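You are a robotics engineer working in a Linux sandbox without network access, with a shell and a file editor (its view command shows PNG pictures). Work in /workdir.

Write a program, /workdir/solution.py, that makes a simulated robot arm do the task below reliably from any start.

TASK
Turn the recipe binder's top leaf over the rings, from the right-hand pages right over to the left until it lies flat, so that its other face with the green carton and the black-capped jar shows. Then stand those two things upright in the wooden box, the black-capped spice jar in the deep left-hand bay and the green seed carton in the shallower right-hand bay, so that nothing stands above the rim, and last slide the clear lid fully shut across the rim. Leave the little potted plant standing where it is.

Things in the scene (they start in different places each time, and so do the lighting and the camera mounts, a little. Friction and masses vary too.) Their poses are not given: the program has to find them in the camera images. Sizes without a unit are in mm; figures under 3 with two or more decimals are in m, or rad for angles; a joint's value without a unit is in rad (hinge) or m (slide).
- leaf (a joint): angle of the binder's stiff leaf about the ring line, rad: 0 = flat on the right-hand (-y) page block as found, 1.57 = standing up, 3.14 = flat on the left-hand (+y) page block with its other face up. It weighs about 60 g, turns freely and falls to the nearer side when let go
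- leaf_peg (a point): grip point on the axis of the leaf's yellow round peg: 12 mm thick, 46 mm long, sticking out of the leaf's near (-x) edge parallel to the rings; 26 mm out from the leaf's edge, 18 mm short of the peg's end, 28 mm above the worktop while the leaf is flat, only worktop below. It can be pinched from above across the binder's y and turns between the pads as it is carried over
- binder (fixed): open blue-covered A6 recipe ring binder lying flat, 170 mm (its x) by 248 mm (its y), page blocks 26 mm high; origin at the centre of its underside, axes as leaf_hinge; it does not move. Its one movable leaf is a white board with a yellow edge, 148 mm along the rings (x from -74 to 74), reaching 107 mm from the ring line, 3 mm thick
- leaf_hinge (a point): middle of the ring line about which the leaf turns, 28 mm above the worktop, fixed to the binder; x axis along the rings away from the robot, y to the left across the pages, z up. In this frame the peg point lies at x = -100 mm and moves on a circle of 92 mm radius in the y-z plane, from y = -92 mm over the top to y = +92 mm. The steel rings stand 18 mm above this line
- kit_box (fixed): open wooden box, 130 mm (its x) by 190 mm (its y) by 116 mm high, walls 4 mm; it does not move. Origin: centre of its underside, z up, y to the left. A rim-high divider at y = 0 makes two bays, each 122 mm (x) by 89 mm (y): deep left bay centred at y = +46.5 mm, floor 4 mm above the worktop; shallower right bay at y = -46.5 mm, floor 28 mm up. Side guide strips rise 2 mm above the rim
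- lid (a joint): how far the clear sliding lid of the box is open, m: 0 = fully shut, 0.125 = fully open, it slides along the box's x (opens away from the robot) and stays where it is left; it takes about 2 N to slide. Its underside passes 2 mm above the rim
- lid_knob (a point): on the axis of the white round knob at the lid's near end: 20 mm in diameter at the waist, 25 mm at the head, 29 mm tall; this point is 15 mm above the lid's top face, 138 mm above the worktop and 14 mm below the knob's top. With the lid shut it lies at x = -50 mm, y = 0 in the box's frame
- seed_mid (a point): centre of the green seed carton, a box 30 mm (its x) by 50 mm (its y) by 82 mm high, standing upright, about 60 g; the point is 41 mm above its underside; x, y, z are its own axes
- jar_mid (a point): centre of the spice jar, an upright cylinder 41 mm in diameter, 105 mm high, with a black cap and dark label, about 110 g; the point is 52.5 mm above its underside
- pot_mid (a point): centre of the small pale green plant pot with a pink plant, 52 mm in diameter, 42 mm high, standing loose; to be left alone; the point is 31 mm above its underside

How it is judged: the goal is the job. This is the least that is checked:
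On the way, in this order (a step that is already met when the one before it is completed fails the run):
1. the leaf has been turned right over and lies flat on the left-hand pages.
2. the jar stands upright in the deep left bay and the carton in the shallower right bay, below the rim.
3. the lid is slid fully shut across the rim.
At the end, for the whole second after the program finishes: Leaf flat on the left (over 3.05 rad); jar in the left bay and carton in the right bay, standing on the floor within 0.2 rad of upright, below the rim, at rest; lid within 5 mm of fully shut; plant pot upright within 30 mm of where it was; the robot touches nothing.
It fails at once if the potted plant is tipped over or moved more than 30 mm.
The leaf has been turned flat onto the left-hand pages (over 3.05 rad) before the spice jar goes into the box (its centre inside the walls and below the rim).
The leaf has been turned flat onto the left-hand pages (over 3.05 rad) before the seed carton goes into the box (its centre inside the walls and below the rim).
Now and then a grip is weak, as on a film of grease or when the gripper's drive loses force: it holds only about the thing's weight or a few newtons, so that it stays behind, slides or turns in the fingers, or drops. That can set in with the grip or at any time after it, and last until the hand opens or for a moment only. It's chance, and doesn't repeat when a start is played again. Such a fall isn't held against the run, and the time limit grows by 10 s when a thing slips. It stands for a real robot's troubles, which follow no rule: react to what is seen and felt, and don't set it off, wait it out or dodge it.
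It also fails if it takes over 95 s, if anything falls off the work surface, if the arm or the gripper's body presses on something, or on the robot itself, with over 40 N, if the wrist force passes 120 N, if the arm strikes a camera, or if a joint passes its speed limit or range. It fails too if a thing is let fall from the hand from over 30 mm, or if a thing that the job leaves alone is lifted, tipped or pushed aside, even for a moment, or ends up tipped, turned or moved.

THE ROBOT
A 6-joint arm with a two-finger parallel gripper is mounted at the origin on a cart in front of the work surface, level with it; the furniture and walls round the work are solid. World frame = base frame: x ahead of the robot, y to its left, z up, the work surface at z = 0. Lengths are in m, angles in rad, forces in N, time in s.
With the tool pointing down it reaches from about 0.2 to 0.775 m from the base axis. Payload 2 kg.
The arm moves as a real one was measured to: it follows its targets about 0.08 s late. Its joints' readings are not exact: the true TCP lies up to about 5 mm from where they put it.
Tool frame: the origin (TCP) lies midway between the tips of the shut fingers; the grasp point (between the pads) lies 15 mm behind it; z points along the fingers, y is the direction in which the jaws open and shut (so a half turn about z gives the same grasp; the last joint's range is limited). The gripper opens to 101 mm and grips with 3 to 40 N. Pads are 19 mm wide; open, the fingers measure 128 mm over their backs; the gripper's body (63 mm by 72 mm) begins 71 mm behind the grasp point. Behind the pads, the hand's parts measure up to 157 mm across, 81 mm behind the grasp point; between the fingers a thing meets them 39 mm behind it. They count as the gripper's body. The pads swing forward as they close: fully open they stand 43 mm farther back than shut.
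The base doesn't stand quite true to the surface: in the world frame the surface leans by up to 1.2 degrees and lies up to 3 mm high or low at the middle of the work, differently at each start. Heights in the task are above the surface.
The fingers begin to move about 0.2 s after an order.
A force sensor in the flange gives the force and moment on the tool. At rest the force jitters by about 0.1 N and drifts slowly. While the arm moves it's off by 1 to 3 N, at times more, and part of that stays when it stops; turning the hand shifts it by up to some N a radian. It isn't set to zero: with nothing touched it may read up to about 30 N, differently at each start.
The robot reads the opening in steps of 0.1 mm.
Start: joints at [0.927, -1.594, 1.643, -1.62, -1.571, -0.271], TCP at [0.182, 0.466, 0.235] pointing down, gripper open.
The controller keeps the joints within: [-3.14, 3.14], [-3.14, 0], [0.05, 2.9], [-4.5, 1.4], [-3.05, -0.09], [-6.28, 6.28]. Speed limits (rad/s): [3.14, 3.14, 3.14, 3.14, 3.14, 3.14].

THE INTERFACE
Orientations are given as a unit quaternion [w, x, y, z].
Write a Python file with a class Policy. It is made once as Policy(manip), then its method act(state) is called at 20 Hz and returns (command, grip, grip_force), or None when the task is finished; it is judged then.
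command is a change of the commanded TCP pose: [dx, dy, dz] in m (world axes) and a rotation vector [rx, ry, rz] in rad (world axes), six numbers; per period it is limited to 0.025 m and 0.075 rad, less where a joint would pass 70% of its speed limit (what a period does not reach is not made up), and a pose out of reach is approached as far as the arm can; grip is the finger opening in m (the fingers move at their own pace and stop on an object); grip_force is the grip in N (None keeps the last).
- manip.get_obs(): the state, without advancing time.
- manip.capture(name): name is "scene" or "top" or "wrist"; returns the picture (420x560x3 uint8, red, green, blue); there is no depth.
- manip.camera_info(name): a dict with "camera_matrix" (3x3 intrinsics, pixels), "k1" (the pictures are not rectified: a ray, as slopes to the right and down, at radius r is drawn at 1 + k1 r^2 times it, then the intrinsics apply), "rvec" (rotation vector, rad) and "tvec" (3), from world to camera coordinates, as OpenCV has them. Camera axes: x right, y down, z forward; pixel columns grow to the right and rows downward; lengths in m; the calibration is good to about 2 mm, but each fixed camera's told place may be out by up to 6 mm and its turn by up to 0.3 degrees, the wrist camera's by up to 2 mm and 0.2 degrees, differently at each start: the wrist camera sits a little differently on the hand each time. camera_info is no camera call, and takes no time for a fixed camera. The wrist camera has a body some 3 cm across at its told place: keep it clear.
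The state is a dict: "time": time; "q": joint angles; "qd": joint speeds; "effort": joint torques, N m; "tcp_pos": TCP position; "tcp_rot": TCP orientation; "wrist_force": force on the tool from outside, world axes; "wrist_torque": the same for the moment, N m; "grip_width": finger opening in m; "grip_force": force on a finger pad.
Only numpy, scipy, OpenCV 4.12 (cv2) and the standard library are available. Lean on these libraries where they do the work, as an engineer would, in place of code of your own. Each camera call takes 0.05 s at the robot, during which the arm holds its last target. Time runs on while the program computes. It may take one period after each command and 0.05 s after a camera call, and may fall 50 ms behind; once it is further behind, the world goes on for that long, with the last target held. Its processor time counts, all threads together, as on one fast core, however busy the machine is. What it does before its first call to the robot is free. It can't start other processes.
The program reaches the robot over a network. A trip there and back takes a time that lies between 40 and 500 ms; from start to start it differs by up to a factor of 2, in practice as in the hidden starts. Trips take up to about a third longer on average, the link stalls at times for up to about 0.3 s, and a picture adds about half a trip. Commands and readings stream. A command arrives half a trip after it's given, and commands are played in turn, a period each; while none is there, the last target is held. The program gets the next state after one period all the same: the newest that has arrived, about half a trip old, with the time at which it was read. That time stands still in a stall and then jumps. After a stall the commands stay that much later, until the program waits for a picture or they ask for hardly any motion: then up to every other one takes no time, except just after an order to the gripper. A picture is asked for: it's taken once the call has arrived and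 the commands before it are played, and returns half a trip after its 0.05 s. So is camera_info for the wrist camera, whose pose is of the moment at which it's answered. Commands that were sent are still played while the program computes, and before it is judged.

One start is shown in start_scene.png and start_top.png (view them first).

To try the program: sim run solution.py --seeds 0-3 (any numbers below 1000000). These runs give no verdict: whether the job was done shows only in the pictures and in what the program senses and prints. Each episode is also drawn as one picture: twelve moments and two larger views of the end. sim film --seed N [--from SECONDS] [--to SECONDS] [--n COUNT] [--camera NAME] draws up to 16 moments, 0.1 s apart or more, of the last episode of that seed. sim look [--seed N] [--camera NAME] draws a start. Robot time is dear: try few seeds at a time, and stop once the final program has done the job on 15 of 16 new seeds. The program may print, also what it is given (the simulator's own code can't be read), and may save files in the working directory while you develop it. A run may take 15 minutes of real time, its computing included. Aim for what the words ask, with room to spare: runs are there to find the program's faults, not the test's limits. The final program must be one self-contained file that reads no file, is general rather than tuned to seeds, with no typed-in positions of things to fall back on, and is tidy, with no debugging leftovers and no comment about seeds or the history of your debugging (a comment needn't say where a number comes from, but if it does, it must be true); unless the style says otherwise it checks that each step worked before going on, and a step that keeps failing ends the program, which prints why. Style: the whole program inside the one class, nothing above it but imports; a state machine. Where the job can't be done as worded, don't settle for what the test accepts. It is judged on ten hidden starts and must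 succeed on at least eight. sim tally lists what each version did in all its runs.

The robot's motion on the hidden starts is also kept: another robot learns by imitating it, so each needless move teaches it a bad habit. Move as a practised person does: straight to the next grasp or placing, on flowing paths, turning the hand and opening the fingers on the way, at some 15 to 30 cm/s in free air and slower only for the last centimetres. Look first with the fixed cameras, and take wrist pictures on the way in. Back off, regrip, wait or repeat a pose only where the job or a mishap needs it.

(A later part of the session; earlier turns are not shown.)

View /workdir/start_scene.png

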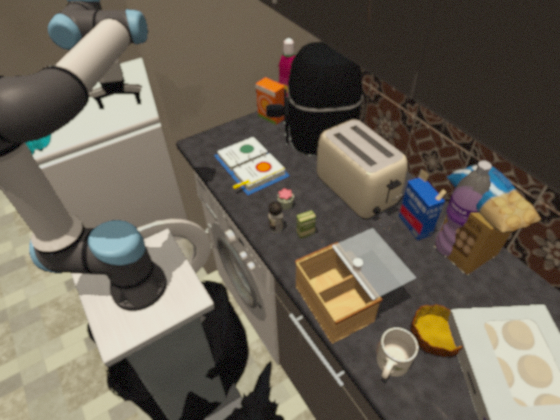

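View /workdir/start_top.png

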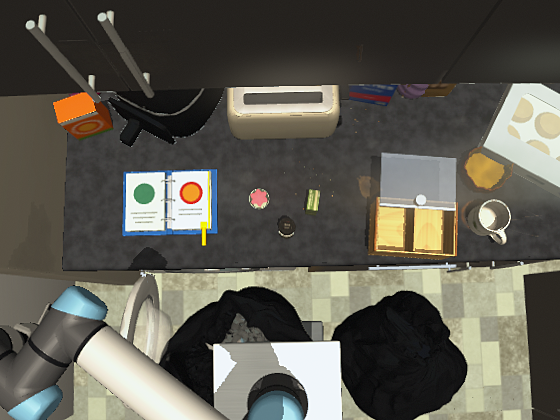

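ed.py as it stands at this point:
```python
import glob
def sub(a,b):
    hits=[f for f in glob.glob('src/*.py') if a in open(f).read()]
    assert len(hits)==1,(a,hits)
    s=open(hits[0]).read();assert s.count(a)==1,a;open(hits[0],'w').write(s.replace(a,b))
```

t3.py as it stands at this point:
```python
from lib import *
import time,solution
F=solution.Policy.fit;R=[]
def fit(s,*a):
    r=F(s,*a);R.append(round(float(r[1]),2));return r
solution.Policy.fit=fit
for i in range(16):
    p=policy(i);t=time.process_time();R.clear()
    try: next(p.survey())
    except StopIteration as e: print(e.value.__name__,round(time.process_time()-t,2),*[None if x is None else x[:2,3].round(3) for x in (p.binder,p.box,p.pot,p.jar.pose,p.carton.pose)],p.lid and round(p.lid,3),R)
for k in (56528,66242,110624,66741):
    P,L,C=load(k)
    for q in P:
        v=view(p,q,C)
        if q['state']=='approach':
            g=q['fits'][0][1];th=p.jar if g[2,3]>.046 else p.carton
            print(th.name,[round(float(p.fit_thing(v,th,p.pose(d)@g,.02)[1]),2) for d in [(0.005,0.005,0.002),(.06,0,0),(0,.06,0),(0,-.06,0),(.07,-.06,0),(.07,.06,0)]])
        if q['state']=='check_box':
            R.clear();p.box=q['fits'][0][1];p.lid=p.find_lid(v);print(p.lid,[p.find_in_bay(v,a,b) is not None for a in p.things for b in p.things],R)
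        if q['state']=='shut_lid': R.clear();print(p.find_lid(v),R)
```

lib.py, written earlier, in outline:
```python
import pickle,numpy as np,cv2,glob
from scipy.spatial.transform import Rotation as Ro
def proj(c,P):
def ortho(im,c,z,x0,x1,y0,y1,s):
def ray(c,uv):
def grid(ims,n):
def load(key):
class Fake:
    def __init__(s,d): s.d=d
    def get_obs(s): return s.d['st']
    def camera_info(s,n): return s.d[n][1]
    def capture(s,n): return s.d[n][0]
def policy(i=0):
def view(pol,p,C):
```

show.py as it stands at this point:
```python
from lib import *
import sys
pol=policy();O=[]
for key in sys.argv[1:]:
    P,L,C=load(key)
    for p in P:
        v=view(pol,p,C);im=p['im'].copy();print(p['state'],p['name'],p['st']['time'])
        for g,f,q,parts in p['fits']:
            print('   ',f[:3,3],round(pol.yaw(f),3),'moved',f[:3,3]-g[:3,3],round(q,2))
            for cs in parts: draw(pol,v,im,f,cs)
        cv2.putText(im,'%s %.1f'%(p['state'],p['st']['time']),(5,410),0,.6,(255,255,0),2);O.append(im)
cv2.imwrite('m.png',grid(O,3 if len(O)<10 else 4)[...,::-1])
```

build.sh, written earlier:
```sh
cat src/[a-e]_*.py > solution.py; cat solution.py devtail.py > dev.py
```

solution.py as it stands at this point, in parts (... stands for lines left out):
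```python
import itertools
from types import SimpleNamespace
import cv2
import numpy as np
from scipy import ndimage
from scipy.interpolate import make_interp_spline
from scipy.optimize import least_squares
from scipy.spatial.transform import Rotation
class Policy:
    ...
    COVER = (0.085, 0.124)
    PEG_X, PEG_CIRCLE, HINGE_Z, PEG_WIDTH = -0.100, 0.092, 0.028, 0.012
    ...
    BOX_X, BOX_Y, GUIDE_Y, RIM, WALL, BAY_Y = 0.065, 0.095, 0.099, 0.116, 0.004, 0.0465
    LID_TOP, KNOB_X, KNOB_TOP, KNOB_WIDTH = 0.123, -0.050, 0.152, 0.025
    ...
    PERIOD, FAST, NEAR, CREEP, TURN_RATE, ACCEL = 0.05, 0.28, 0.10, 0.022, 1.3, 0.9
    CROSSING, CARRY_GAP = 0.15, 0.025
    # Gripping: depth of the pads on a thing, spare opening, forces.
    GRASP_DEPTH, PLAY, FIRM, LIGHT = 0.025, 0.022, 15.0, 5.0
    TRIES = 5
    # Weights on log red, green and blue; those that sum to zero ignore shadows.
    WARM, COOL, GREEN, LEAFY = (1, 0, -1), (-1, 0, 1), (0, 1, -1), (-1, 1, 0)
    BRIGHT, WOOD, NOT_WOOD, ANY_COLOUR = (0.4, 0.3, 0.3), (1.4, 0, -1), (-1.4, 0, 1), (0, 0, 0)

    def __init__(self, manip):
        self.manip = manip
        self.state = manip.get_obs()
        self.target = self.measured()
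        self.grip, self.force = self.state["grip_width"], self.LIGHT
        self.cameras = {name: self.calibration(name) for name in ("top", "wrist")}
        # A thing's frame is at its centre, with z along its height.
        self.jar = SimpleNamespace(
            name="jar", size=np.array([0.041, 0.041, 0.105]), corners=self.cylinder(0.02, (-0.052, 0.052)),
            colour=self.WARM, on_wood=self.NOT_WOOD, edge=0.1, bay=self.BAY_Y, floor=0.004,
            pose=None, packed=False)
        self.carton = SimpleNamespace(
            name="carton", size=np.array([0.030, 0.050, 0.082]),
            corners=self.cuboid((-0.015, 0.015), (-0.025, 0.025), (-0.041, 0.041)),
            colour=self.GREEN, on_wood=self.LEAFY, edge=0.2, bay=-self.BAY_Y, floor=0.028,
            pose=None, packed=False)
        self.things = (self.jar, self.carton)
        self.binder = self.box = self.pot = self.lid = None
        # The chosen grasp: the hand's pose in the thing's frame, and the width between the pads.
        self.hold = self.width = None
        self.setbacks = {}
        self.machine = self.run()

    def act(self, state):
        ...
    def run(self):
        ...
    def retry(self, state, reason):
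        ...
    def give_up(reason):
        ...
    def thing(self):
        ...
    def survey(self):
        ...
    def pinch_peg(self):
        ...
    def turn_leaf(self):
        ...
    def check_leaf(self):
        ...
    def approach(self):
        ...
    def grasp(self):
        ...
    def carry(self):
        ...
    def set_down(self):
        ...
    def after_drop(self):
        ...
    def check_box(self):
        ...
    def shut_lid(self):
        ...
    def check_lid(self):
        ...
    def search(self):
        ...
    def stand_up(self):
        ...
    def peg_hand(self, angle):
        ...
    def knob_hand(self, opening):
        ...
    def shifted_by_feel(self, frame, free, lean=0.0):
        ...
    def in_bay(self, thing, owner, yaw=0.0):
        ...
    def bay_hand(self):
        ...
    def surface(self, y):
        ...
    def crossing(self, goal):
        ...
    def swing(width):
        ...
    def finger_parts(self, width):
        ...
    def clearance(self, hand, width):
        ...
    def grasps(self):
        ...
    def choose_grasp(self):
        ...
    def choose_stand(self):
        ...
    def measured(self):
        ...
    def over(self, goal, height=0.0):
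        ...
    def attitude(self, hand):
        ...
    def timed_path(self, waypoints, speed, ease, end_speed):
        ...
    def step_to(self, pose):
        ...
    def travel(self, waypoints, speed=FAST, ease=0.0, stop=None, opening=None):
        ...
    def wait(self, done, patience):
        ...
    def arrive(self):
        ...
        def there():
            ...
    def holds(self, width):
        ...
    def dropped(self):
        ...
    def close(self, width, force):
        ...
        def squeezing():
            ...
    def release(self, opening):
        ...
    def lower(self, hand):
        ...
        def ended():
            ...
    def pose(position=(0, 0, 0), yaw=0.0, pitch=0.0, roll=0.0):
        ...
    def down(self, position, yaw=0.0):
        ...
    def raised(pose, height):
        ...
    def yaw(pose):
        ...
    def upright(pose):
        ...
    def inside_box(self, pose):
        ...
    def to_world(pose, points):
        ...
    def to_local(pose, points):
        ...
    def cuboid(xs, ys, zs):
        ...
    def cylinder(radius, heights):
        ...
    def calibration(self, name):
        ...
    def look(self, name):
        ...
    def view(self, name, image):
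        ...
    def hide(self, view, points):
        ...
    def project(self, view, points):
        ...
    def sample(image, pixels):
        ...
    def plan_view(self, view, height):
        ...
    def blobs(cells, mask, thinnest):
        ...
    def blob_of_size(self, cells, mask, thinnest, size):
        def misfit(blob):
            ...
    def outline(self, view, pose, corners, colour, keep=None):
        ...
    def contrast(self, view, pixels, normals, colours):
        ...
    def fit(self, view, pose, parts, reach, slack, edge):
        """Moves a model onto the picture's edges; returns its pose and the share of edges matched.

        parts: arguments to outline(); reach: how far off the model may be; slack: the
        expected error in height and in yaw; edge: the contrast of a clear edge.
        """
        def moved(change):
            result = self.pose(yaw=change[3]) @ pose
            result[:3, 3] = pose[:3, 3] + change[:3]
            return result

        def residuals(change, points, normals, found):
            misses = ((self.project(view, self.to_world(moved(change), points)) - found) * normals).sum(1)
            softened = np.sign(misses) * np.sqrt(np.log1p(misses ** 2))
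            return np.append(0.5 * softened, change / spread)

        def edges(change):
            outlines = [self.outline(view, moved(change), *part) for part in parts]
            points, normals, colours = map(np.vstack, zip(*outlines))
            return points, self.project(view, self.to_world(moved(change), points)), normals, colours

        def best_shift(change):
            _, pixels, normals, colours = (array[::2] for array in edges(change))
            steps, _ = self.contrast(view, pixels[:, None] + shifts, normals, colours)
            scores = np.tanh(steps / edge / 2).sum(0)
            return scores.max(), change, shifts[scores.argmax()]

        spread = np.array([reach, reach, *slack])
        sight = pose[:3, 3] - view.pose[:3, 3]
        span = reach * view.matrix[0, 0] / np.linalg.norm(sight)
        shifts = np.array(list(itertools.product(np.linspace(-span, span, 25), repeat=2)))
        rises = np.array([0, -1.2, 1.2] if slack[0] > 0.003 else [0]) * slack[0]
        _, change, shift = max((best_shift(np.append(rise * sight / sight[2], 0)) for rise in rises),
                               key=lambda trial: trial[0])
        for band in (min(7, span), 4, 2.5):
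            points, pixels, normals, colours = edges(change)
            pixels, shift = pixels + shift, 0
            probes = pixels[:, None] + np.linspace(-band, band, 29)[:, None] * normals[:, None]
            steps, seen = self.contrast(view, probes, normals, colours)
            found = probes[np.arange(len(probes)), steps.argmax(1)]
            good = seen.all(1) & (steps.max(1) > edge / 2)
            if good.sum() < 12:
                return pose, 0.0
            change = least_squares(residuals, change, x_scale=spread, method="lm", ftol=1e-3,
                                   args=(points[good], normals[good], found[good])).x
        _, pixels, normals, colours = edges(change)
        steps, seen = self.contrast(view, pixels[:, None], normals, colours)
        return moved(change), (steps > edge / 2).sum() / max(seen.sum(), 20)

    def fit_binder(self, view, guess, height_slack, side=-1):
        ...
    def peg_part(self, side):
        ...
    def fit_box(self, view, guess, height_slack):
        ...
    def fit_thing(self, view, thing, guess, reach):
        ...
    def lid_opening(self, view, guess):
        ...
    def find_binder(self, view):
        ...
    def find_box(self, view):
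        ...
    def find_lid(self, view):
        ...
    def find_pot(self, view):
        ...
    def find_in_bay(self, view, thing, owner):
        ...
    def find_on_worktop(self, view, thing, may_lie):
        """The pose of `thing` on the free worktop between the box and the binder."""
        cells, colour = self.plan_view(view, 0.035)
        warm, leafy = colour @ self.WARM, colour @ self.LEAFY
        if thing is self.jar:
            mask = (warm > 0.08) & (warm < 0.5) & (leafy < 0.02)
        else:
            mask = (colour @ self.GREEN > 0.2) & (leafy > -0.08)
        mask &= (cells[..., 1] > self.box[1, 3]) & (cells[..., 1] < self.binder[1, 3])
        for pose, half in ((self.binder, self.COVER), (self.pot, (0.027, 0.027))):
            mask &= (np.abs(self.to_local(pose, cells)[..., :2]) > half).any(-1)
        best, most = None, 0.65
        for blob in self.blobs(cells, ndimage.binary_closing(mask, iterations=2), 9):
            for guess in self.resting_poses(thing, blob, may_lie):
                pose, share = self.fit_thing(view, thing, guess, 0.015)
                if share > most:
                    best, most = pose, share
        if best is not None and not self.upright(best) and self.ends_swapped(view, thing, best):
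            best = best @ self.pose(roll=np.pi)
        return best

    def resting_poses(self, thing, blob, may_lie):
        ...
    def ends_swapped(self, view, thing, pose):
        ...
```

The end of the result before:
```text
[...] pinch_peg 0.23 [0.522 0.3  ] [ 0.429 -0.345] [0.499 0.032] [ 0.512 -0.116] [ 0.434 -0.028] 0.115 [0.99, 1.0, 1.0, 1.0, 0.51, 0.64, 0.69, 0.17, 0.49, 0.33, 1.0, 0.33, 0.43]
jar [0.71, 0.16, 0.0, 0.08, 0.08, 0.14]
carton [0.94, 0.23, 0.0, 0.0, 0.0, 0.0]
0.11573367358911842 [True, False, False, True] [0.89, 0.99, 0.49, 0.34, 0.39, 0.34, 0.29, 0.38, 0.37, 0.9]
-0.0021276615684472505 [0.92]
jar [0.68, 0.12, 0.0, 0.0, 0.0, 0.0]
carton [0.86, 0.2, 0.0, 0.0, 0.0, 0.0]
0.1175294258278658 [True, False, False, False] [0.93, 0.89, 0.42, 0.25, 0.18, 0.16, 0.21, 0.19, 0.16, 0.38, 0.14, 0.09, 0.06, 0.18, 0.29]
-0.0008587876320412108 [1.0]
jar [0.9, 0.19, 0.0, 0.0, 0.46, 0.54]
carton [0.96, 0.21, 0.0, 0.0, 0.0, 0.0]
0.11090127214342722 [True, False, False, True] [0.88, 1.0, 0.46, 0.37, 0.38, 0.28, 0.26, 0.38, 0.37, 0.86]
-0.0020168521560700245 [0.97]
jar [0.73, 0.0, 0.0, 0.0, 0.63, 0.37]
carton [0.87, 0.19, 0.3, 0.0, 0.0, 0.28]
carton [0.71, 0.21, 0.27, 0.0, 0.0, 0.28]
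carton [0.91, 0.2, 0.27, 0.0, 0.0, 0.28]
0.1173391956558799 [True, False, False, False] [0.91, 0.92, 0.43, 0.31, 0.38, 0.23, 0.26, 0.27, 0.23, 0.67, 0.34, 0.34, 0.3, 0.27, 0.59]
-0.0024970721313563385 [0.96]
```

```bash
cd /workdir; python3 - <<'E'
from ed import sub
sub("        shifts = np.array(list(itertools.product(np.linspace(-span, span, 25), repeat=2)))","        shifts = np.mgrid[-span:span:2, -span:span:2].reshape(2, -1).T")
sub("best, most = None, 0.65","best, most = None, 0.8")
E
sh build.sh; python3 t3.py | cut -c1-200 | tail -22; python3 -c "
from lib import *
p=policy();O=[]
for k in (66242,66741):
    P,L,C=load(k);q=P[-2];v=view(p,q,C);p.box=q['fits'][0][1];p.lid=.117
    im=np.uint8(np.clip(v.smooth@p.LEAFY*250+128,0,255))[...,None].repeat(3,2).copy()
    g=p.in_bay(p.carton,p.carton,1.57);f,s=p.fit_thing(v,p.carton,g,.035);draw(p,v,im,f,p.carton.corners);O+=[im,q['im']*(v.clear[...,None]+1.)/2]
cv2.imwrite('m.png',np.uint8(grid(O,2))[...,::-1])"
```

View /workdir/m.png

```text
pinch_peg 0.15 [0.513 0.309] [ 0.421 -0.34 ] [0.514 0.026] [ 0.431 -0.045] [ 0.5   -0.105] 0.122 [0.99, 1.0, 1.0, 1.0, 0.67, 0.43, 1.0]
pinch_peg 0.16 [0.524 0.266] [ 0.432 -0.315] [ 0.427 -0.024] [ 0.508 -0.103] [0.506 0.047] 0.116 [0.99, 1.0, 1.0, 1.0, 0.39, 0.49, 1.0]
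pinch_peg 0.15 [0.533 0.301] [ 0.417 -0.293] [0.502 0.037] [ 0.508 -0.099] [ 0.44  -0.041] 0.125 [0.99, 1.0, 1.0, 1.0, 0.3, 0.16, 1.0]
pinch_peg 0.2 [0.522 0.3  ] [ 0.428 -0.345] [0.499 0.032] [ 0.512 -0.116] [ 0.434 -0.028] 0.115 [0.99, 1.0, 1.0, 1.0, 0.5, 0.59, 0.66, 0.17, 0.49, 0.33, 1.0, 0.33, 0.43]
jar [0.72, 0.13, 0.15, 0.13, 0.06, 0.14]
carton [0.94, 0.23, 0.0, 0.0, 0.0, 0.0]
0.11572661522301932 [True, False, False, True] [0.89, 0.99, 0.49, 0.28, 0.38, 0.35, 0.24, 0.36, 0.33, 0.9]
-0.002132877357594286 [0.92]
jar [0.69, 0.11, 0.0, 0.0, 0.0, 0.0]
carton [0.86, 0.16, 0.0, 0.19, 0.0, 0.0]
0.11751481608284646 [True, False, False, False] [0.93, 0.89, 0.42, 0.21, 0.16, 0.19, 0.18, 0.16, 0.17, 0.38, 0.32, 0.12, 0.09, 0.18, 0.37]
-0.0008692180200702837 [1.0]
jar [0.9, 0.1, 0.0, 0.0, 0.46, 0.57]
carton [0.96, 0.21, 0.0, 0.0, 0.0, 0.0]
0.11090222204786136 [True, False, False, True] [0.88, 1.0, 0.49, 0.33, 0.37, 0.27, 0.21, 0.36, 0.37, 0.86]
-0.002023575511227789 [0.97]
jar [0.73, 0.0, 0.0, 0.0, 0.63, 0.39]
carton [0.87, 0.14, 0.28, 0.0, 0.0, 0.28]
carton [0.92, 0.2, 0.26, 0.0, 0.0, 0.28]
carton [0.91, 0.2, 0.24, 0.0, 0.0, 0.28]
0.11733744275834813 [True, False, False, False] [0.9, 0.92, 0.4, 0.32, 0.39, 0.24, 0.26, 0.29, 0.29, 0.58, 0.34, 0.36, 0.38, 0.21, 0.59]
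-0.0024941048194898896 [0.96]
```

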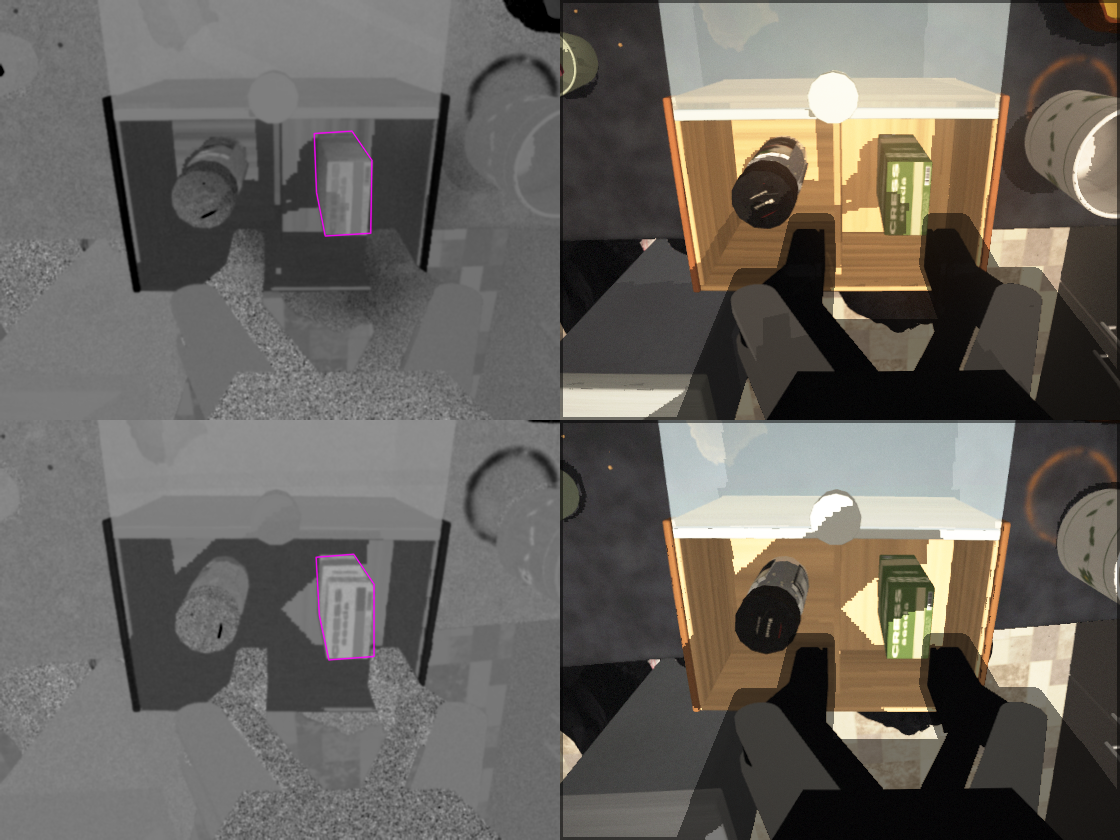

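```bash
cd /workdir; python3 - <<'E'
from ed import sub
sub("on_wood=self.LEAFY","on_wood=(-1.6, 1, 0)")
sub("on_wood=self.NOT_WOOD","on_wood=(-1.4, 0, 1)")
sub("BRIGHT, WOOD, NOT_WOOD, ANY_COLOUR = (0.4, 0.3, 0.3), (1.4, 0, -1), (-1.4, 0, 1),","BRIGHT, WOOD, ANY_COLOUR = (0.4, 0.3, 0.3), (1.4, 0, -1),")
E
sh build.sh; python3 t3.py | grep False; python3 -c "
from lib import *
for i in range(16):
    p=policy(i)
    try: next(p.survey())
    except StopIteration: pass
    v=p.view('top',p.manip.d['top'][0])
    print([max(round(float(p.fit_thing(v,a,p.in_bay(a,b,y),.035)[1]),2) for y in (0,1,1.57,2.1)) for a in p.things for b in p.things])
"
```

```text
0.11572661522301932 [True, False, False, True] [0.89, 0.99, 0.49, 0.53, 0.62, 0.51, 0.41, 0.31, 0.46, 0.99]
0.11751481608284646 [True, False, False, True] [0.93, 0.89, 0.42, 0.46, 0.46, 0.39, 0.34, 0.5, 0.49, 0.82]
0.11090222204786136 [True, False, False, True] [0.88, 1.0, 0.49, 0.56, 0.57, 0.58, 0.49, 0.39, 0.5, 0.94]
0.11733744275834813 [True, False, False, True] [0.9, 0.92, 0.4, 0.53, 0.56, 0.45, 0.43, 0.41, 0.47, 0.89]
[0.18, 0.19, 0.46, 0.39]
[0.18, 0.18, 0.42, 0.38]
[0.23, 0.17, 0.68, 0.57]
[0.2, 0.2, 0.32, 0.43]
[0.32, 0.32, 0.41, 0.43]
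[0.3, 0.23, 0.46, 0.38]
[0.26, 0.24, 0.38, 0.37]
[0.23, 0.23, 0.33, 0.44]
[0.26, 0.26, 0.43, 0.34]
[0.2, 0.2, 0.39, 0.41]
[0.18, 0.23, 0.48, 0.4]
[0.18, 0.26, 0.36, 0.38]
[0.28, 0.28, 0.39, 0.43]
[0.27, 0.27, 0.47, 0.46]
[0.18, 0.21, 0.37, 0.43]
[0.21, 0.22, 0.47, 0.43]
```

```bash
cd /workdir; cat > tamper.sh <<'E'
# usage: tamper.sh seeds "[(state,thing,tick),...]"
cat dev.py - > tam.py <<X
Dev = Policy
class Policy(Dev):
    plan = $2
    n = 0; left = 0; last = None
    def tamper(s, r):
        s.n = s.n + 1 if s.cur == s.last else 0; s.last = s.cur
        if s.plan and s.plan[0] == (s.cur, s.thing and s.thing.name, s.n):
            s.plan = s.plan[1:]; s.left = 3; s.w = s.state['grip_width'] + .014; print('tamper', s.state['time'])
        if s.left: s.left -= 1; return r[0], s.w, r[2]
        return r
X
sim run tam.py --seeds $1
E
sh tamper.sh 4 "[('turn_leaf','jar',8),('carry','jar',16)]"; sh tamper.sh 3 "[('set_down','jar',0),('carry','carton',17),('shut_lid',None,36)]"
```

```text
seed 4: ran (17.0 s, 0.45 s of it while the program computed)
  peaks (forces smoothed over 0.04 s; joint_speed as a share of its limit): {'wrist_N': 5.48, 'joint_speed': 0.41}
  printed:
    key 58610
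    tamper 4.9
    tamper 11.4583
    12.3 s: the jar slipped out.
    14.0 s: the jar is neither on the free worktop nor upright in a bay.
    14.3 s: the jar is neither on the free worktop nor upright in a bay.
    14.7 s: the jar is neither on the free worktop nor upright in a bay.
    15.2 s: the jar is neither on the free worktop nor upright in a bay.
    Giving up: the jar is neither on the free worktop nor upright in a bay, 5 times.
    survey 0.1, pinch_peg 0.4, turn_leaf 4.5, approach 6.9, grasp 9.5, carry 10.7, search 12.3, search 14.0, search 14.3, search 14.7, search 15.2
seed 4 drawn, picture: /workdir/pics/film_26_4.png
1 run
seed 3: ran (50.32 s, 0.22 s of it while the program computed)
  peaks (forces smoothed over 0.04 s; joint_speed as a share of its limit): {'wrist_N': 13.8, 'joint_speed': 0.57}
  printed:
    key 66741
    tamper 12.175
    12.8 s: the jar slipped out.
    tamper 18.6833
    19.4 s: the carton slipped out.
    tamper 43.7833
    45.9 s: the lid is still open.
    Done: leaf turned, jar and carton packed, lid shut.
    survey 0.1, pinch_peg 0.3, turn_leaf 4.1, approach 6.4, grasp 8.9, carry 10.0, set_down 12.2, check_box 12.8, approach 14.4, grasp 16.7, carry 17.9, search 19.4, approach 20.9, grasp 23.9, stand_up 25.1, approach 32.4, grasp 34.8, carry 35.9, set_down 38.4, check_box 40.8, shut_lid 42.0, check_lid 45.0, shut_lid 45.9, check_lid 48.1
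seed 3 drawn, picture: /workdir/pics/film_27_3.png
1 run
```

View /workdir/pics/film_26_4.png

View /workdir/pics/film_27_3.png

```bash
cd /workdir; python3 show.py 58610 | tail -8; python3 show.py 66741 | tail -48
```

View /workdir/m.png

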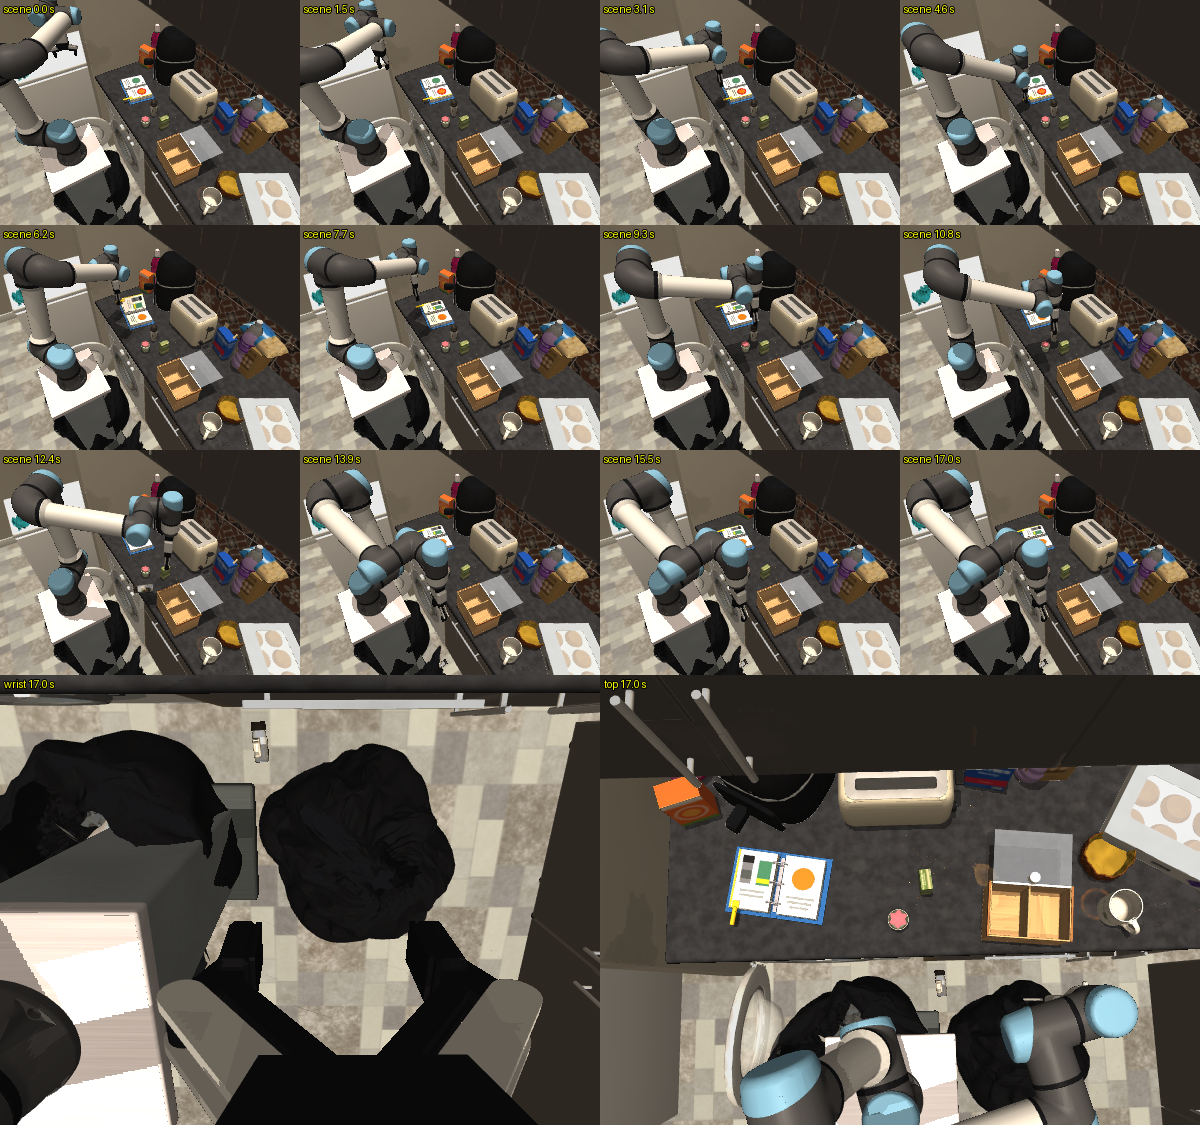

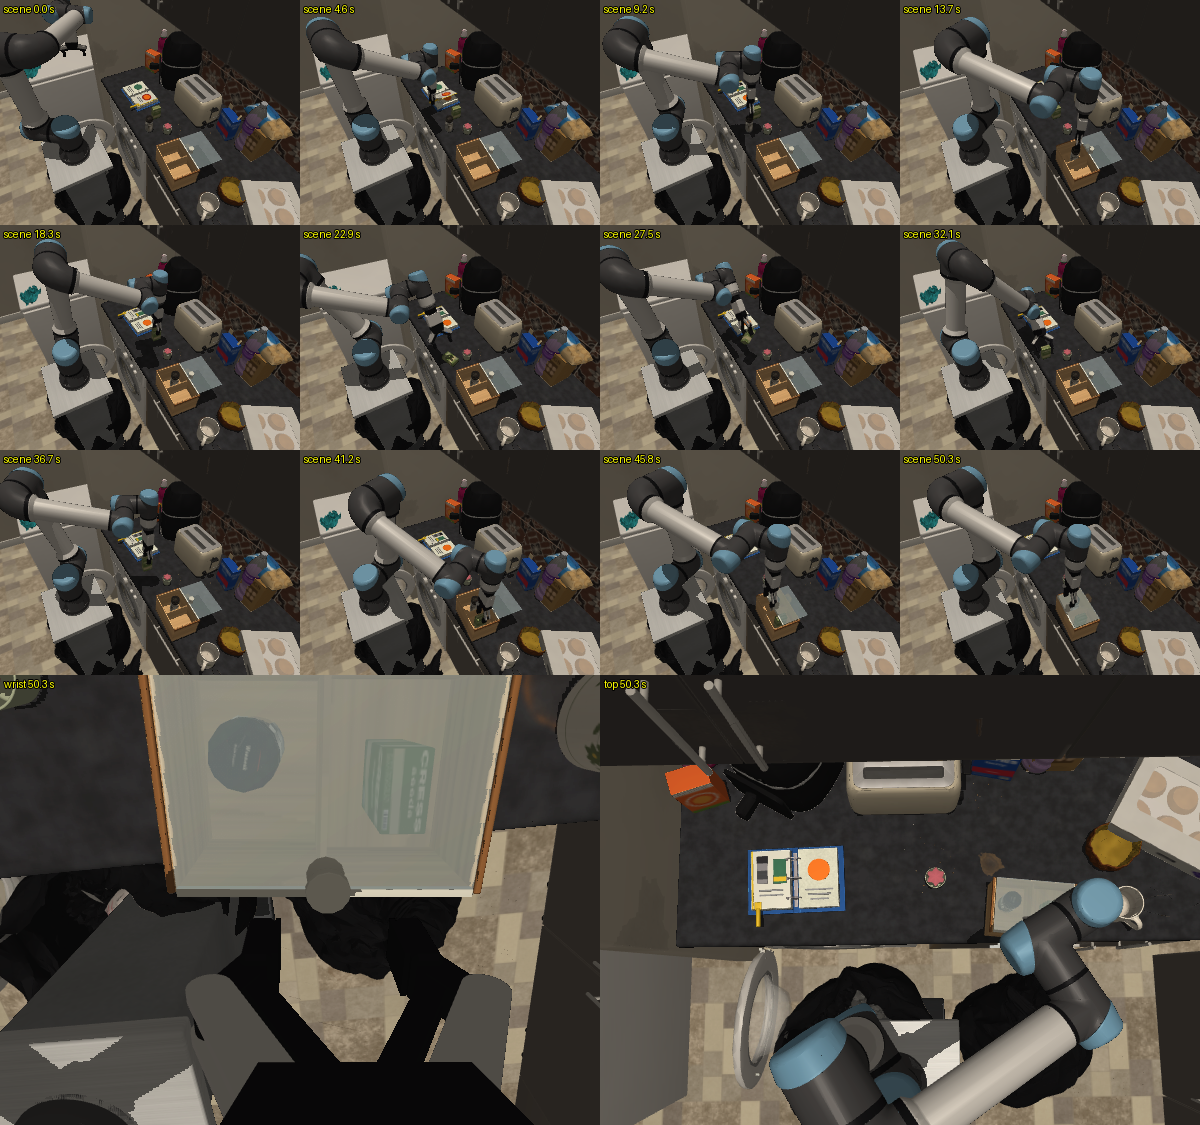

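```text
    [ 0.463  -0.2782  0.0528] 1.466 moved [0.0265 0.0092 0.    ] 0.21
    [ 0.4501 -0.2758  0.0208] -0.096 moved [ 0.0136  0.0116 -0.    ] 0.51
search top 15.55
    [ 0.4161 -0.2738  0.0565] -0.097 moved [-0.0167  0.0113  0.    ] 0.33
    [ 0.3981 -0.3984  0.0805] -0.097 moved [-0.0257 -0.0207 -0.    ] 0.3
    [ 0.5281 -0.232   0.053 ] 1.571 moved [-0.0049  0.007  -0.    ] 0.6
    [ 0.4623 -0.2776  0.0528] 1.466 moved [0.0258 0.0098 0.    ] 0.21
    [ 0.4501 -0.2758  0.0208] -0.096 moved [0.0136 0.0117 0.    ] 0.51
survey top 0.2667
    [0.5076 0.2445 0.    ] 0.037 moved [ 0.0007 -0.0133  0.    ] 0.99
    [ 0.4134 -0.3342  0.    ] -0.096 moved [ 0.0106 -0.0064  0.    ] 1.0
    [ 0.4812 -0.3424  0.152 ] -0.096 moved [-0.0019 -0.0015 -0.    ] 1.0
    [ 0.4202 -0.0453  0.0525] 1.571 moved [-0.0038 -0.0003 -0.    ] 1.0
    [ 0.5276 -0.2396  0.0525] 1.571 moved [-0.0064  0.0064 -0.    ] 0.68
    [0.508  0.0276 0.041 ] 1.525 moved [-0.0019 -0.001  -0.    ] 1.0
pinch_peg wrist 2.6833
    [0.5084 0.2495 0.0045] 0.034 moved [0.0008 0.005  0.0045] 0.98
approach wrist 8.8667
    [ 0.4203 -0.0418  0.0527] 1.571 moved [-0.0007 -0.0015  0.0002] 0.61
carry wrist 12.175
    [ 0.4128 -0.33   -0.001 ] -0.105 moved [-0.0015 -0.0007 -0.001 ] 1.0
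check_box wrist 14.4167
    [ 0.413  -0.3306 -0.001 ] -0.1 moved [ 0.0003 -0.0006  0.    ] 1.0
    [ 0.4319 -0.2839  0.0555] -0.1 moved [0.0181 0.     0.    ] 0.9
    [ 0.4802 -0.3375  0.151 ] -0.1 moved [-0.0007 -0.0001 -0.    ] 0.91
approach wrist 16.7083
    [0.5058 0.0324 0.041 ] 1.53 moved [-0.003  -0.0001 -0.    ] 0.87
search top 20.8917
    [ 0.3758 -0.4044  0.068 ] 1.444 moved [-0.0283 -0.028   0.    ] 0.33
    [ 0.4371 -0.4107  0.068 ] 1.387 moved [ 0.033  -0.0343  0.    ] 0.44
    [ 0.4379 -0.4117  0.068 ] 1.511 moved [ 0.0338 -0.0353  0.    ] 0.46
    [ 0.3829 -0.3454  0.068 ] 0.304 moved [-0.0212  0.031  -0.    ] 0.22
    [ 0.4392 -0.4047  0.068 ] 2.686 moved [ 0.0351 -0.0283  0.    ] 0.19
    [ 0.3674 -0.3933  0.068 ] -0.141 moved [-0.0367 -0.0169  0.    ] 0.23
    [ 0.406  -0.0624  0.0424] 0.314 moved [-0.0012  0.0162 -0.    ] 0.71
    [ 0.4091 -0.0793  0.0164] -1.231 moved [ 0.002  -0.0007 -0.    ] 1.0
    [ 0.3996 -0.0812  0.0264] 0.346 moved [-0.0075 -0.0027 -0.    ] 0.71
approach wrist 23.9167
    [ 0.4099 -0.0804  0.0162] -1.238 moved [ 0.0008 -0.0011 -0.0002] 0.98
approach wrist 34.7583
    [ 0.3993 -0.0425  0.0427] -1.632 moved [-0.0014 -0.002  -0.0001] 0.91
carry wrist 38.35
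    [ 0.4132 -0.3314 -0.0007] -0.097 moved [ 0.0001 -0.0008  0.0003] 1.0
check_box wrist 41.9833
    [ 0.4129 -0.3304 -0.001 ] -0.1 moved [-0.0003  0.001  -0.0003] 1.0
    [ 0.4322 -0.2835  0.0556] -0.1 moved [0.0189 0.0002 0.    ] 0.88
    [ 0.4031 -0.3769  0.068 ] 1.543 moved [-0.0009 -0.0007 -0.    ] 0.83
    [ 0.4803 -0.3374  0.151 ] -0.1 moved [ 0.0002 -0.0003 -0.    ] 0.89
check_lid wrist 45.875
    [ 0.4035 -0.3295  0.151 ] -0.1 moved [ 0.0007  0.     -0.    ] 0.84
check_lid wrist 48.9667
    [ 0.3607 -0.3252  0.151 ] -0.1 moved [ 0.0006  0.0004 -0.    ] 0.93
```

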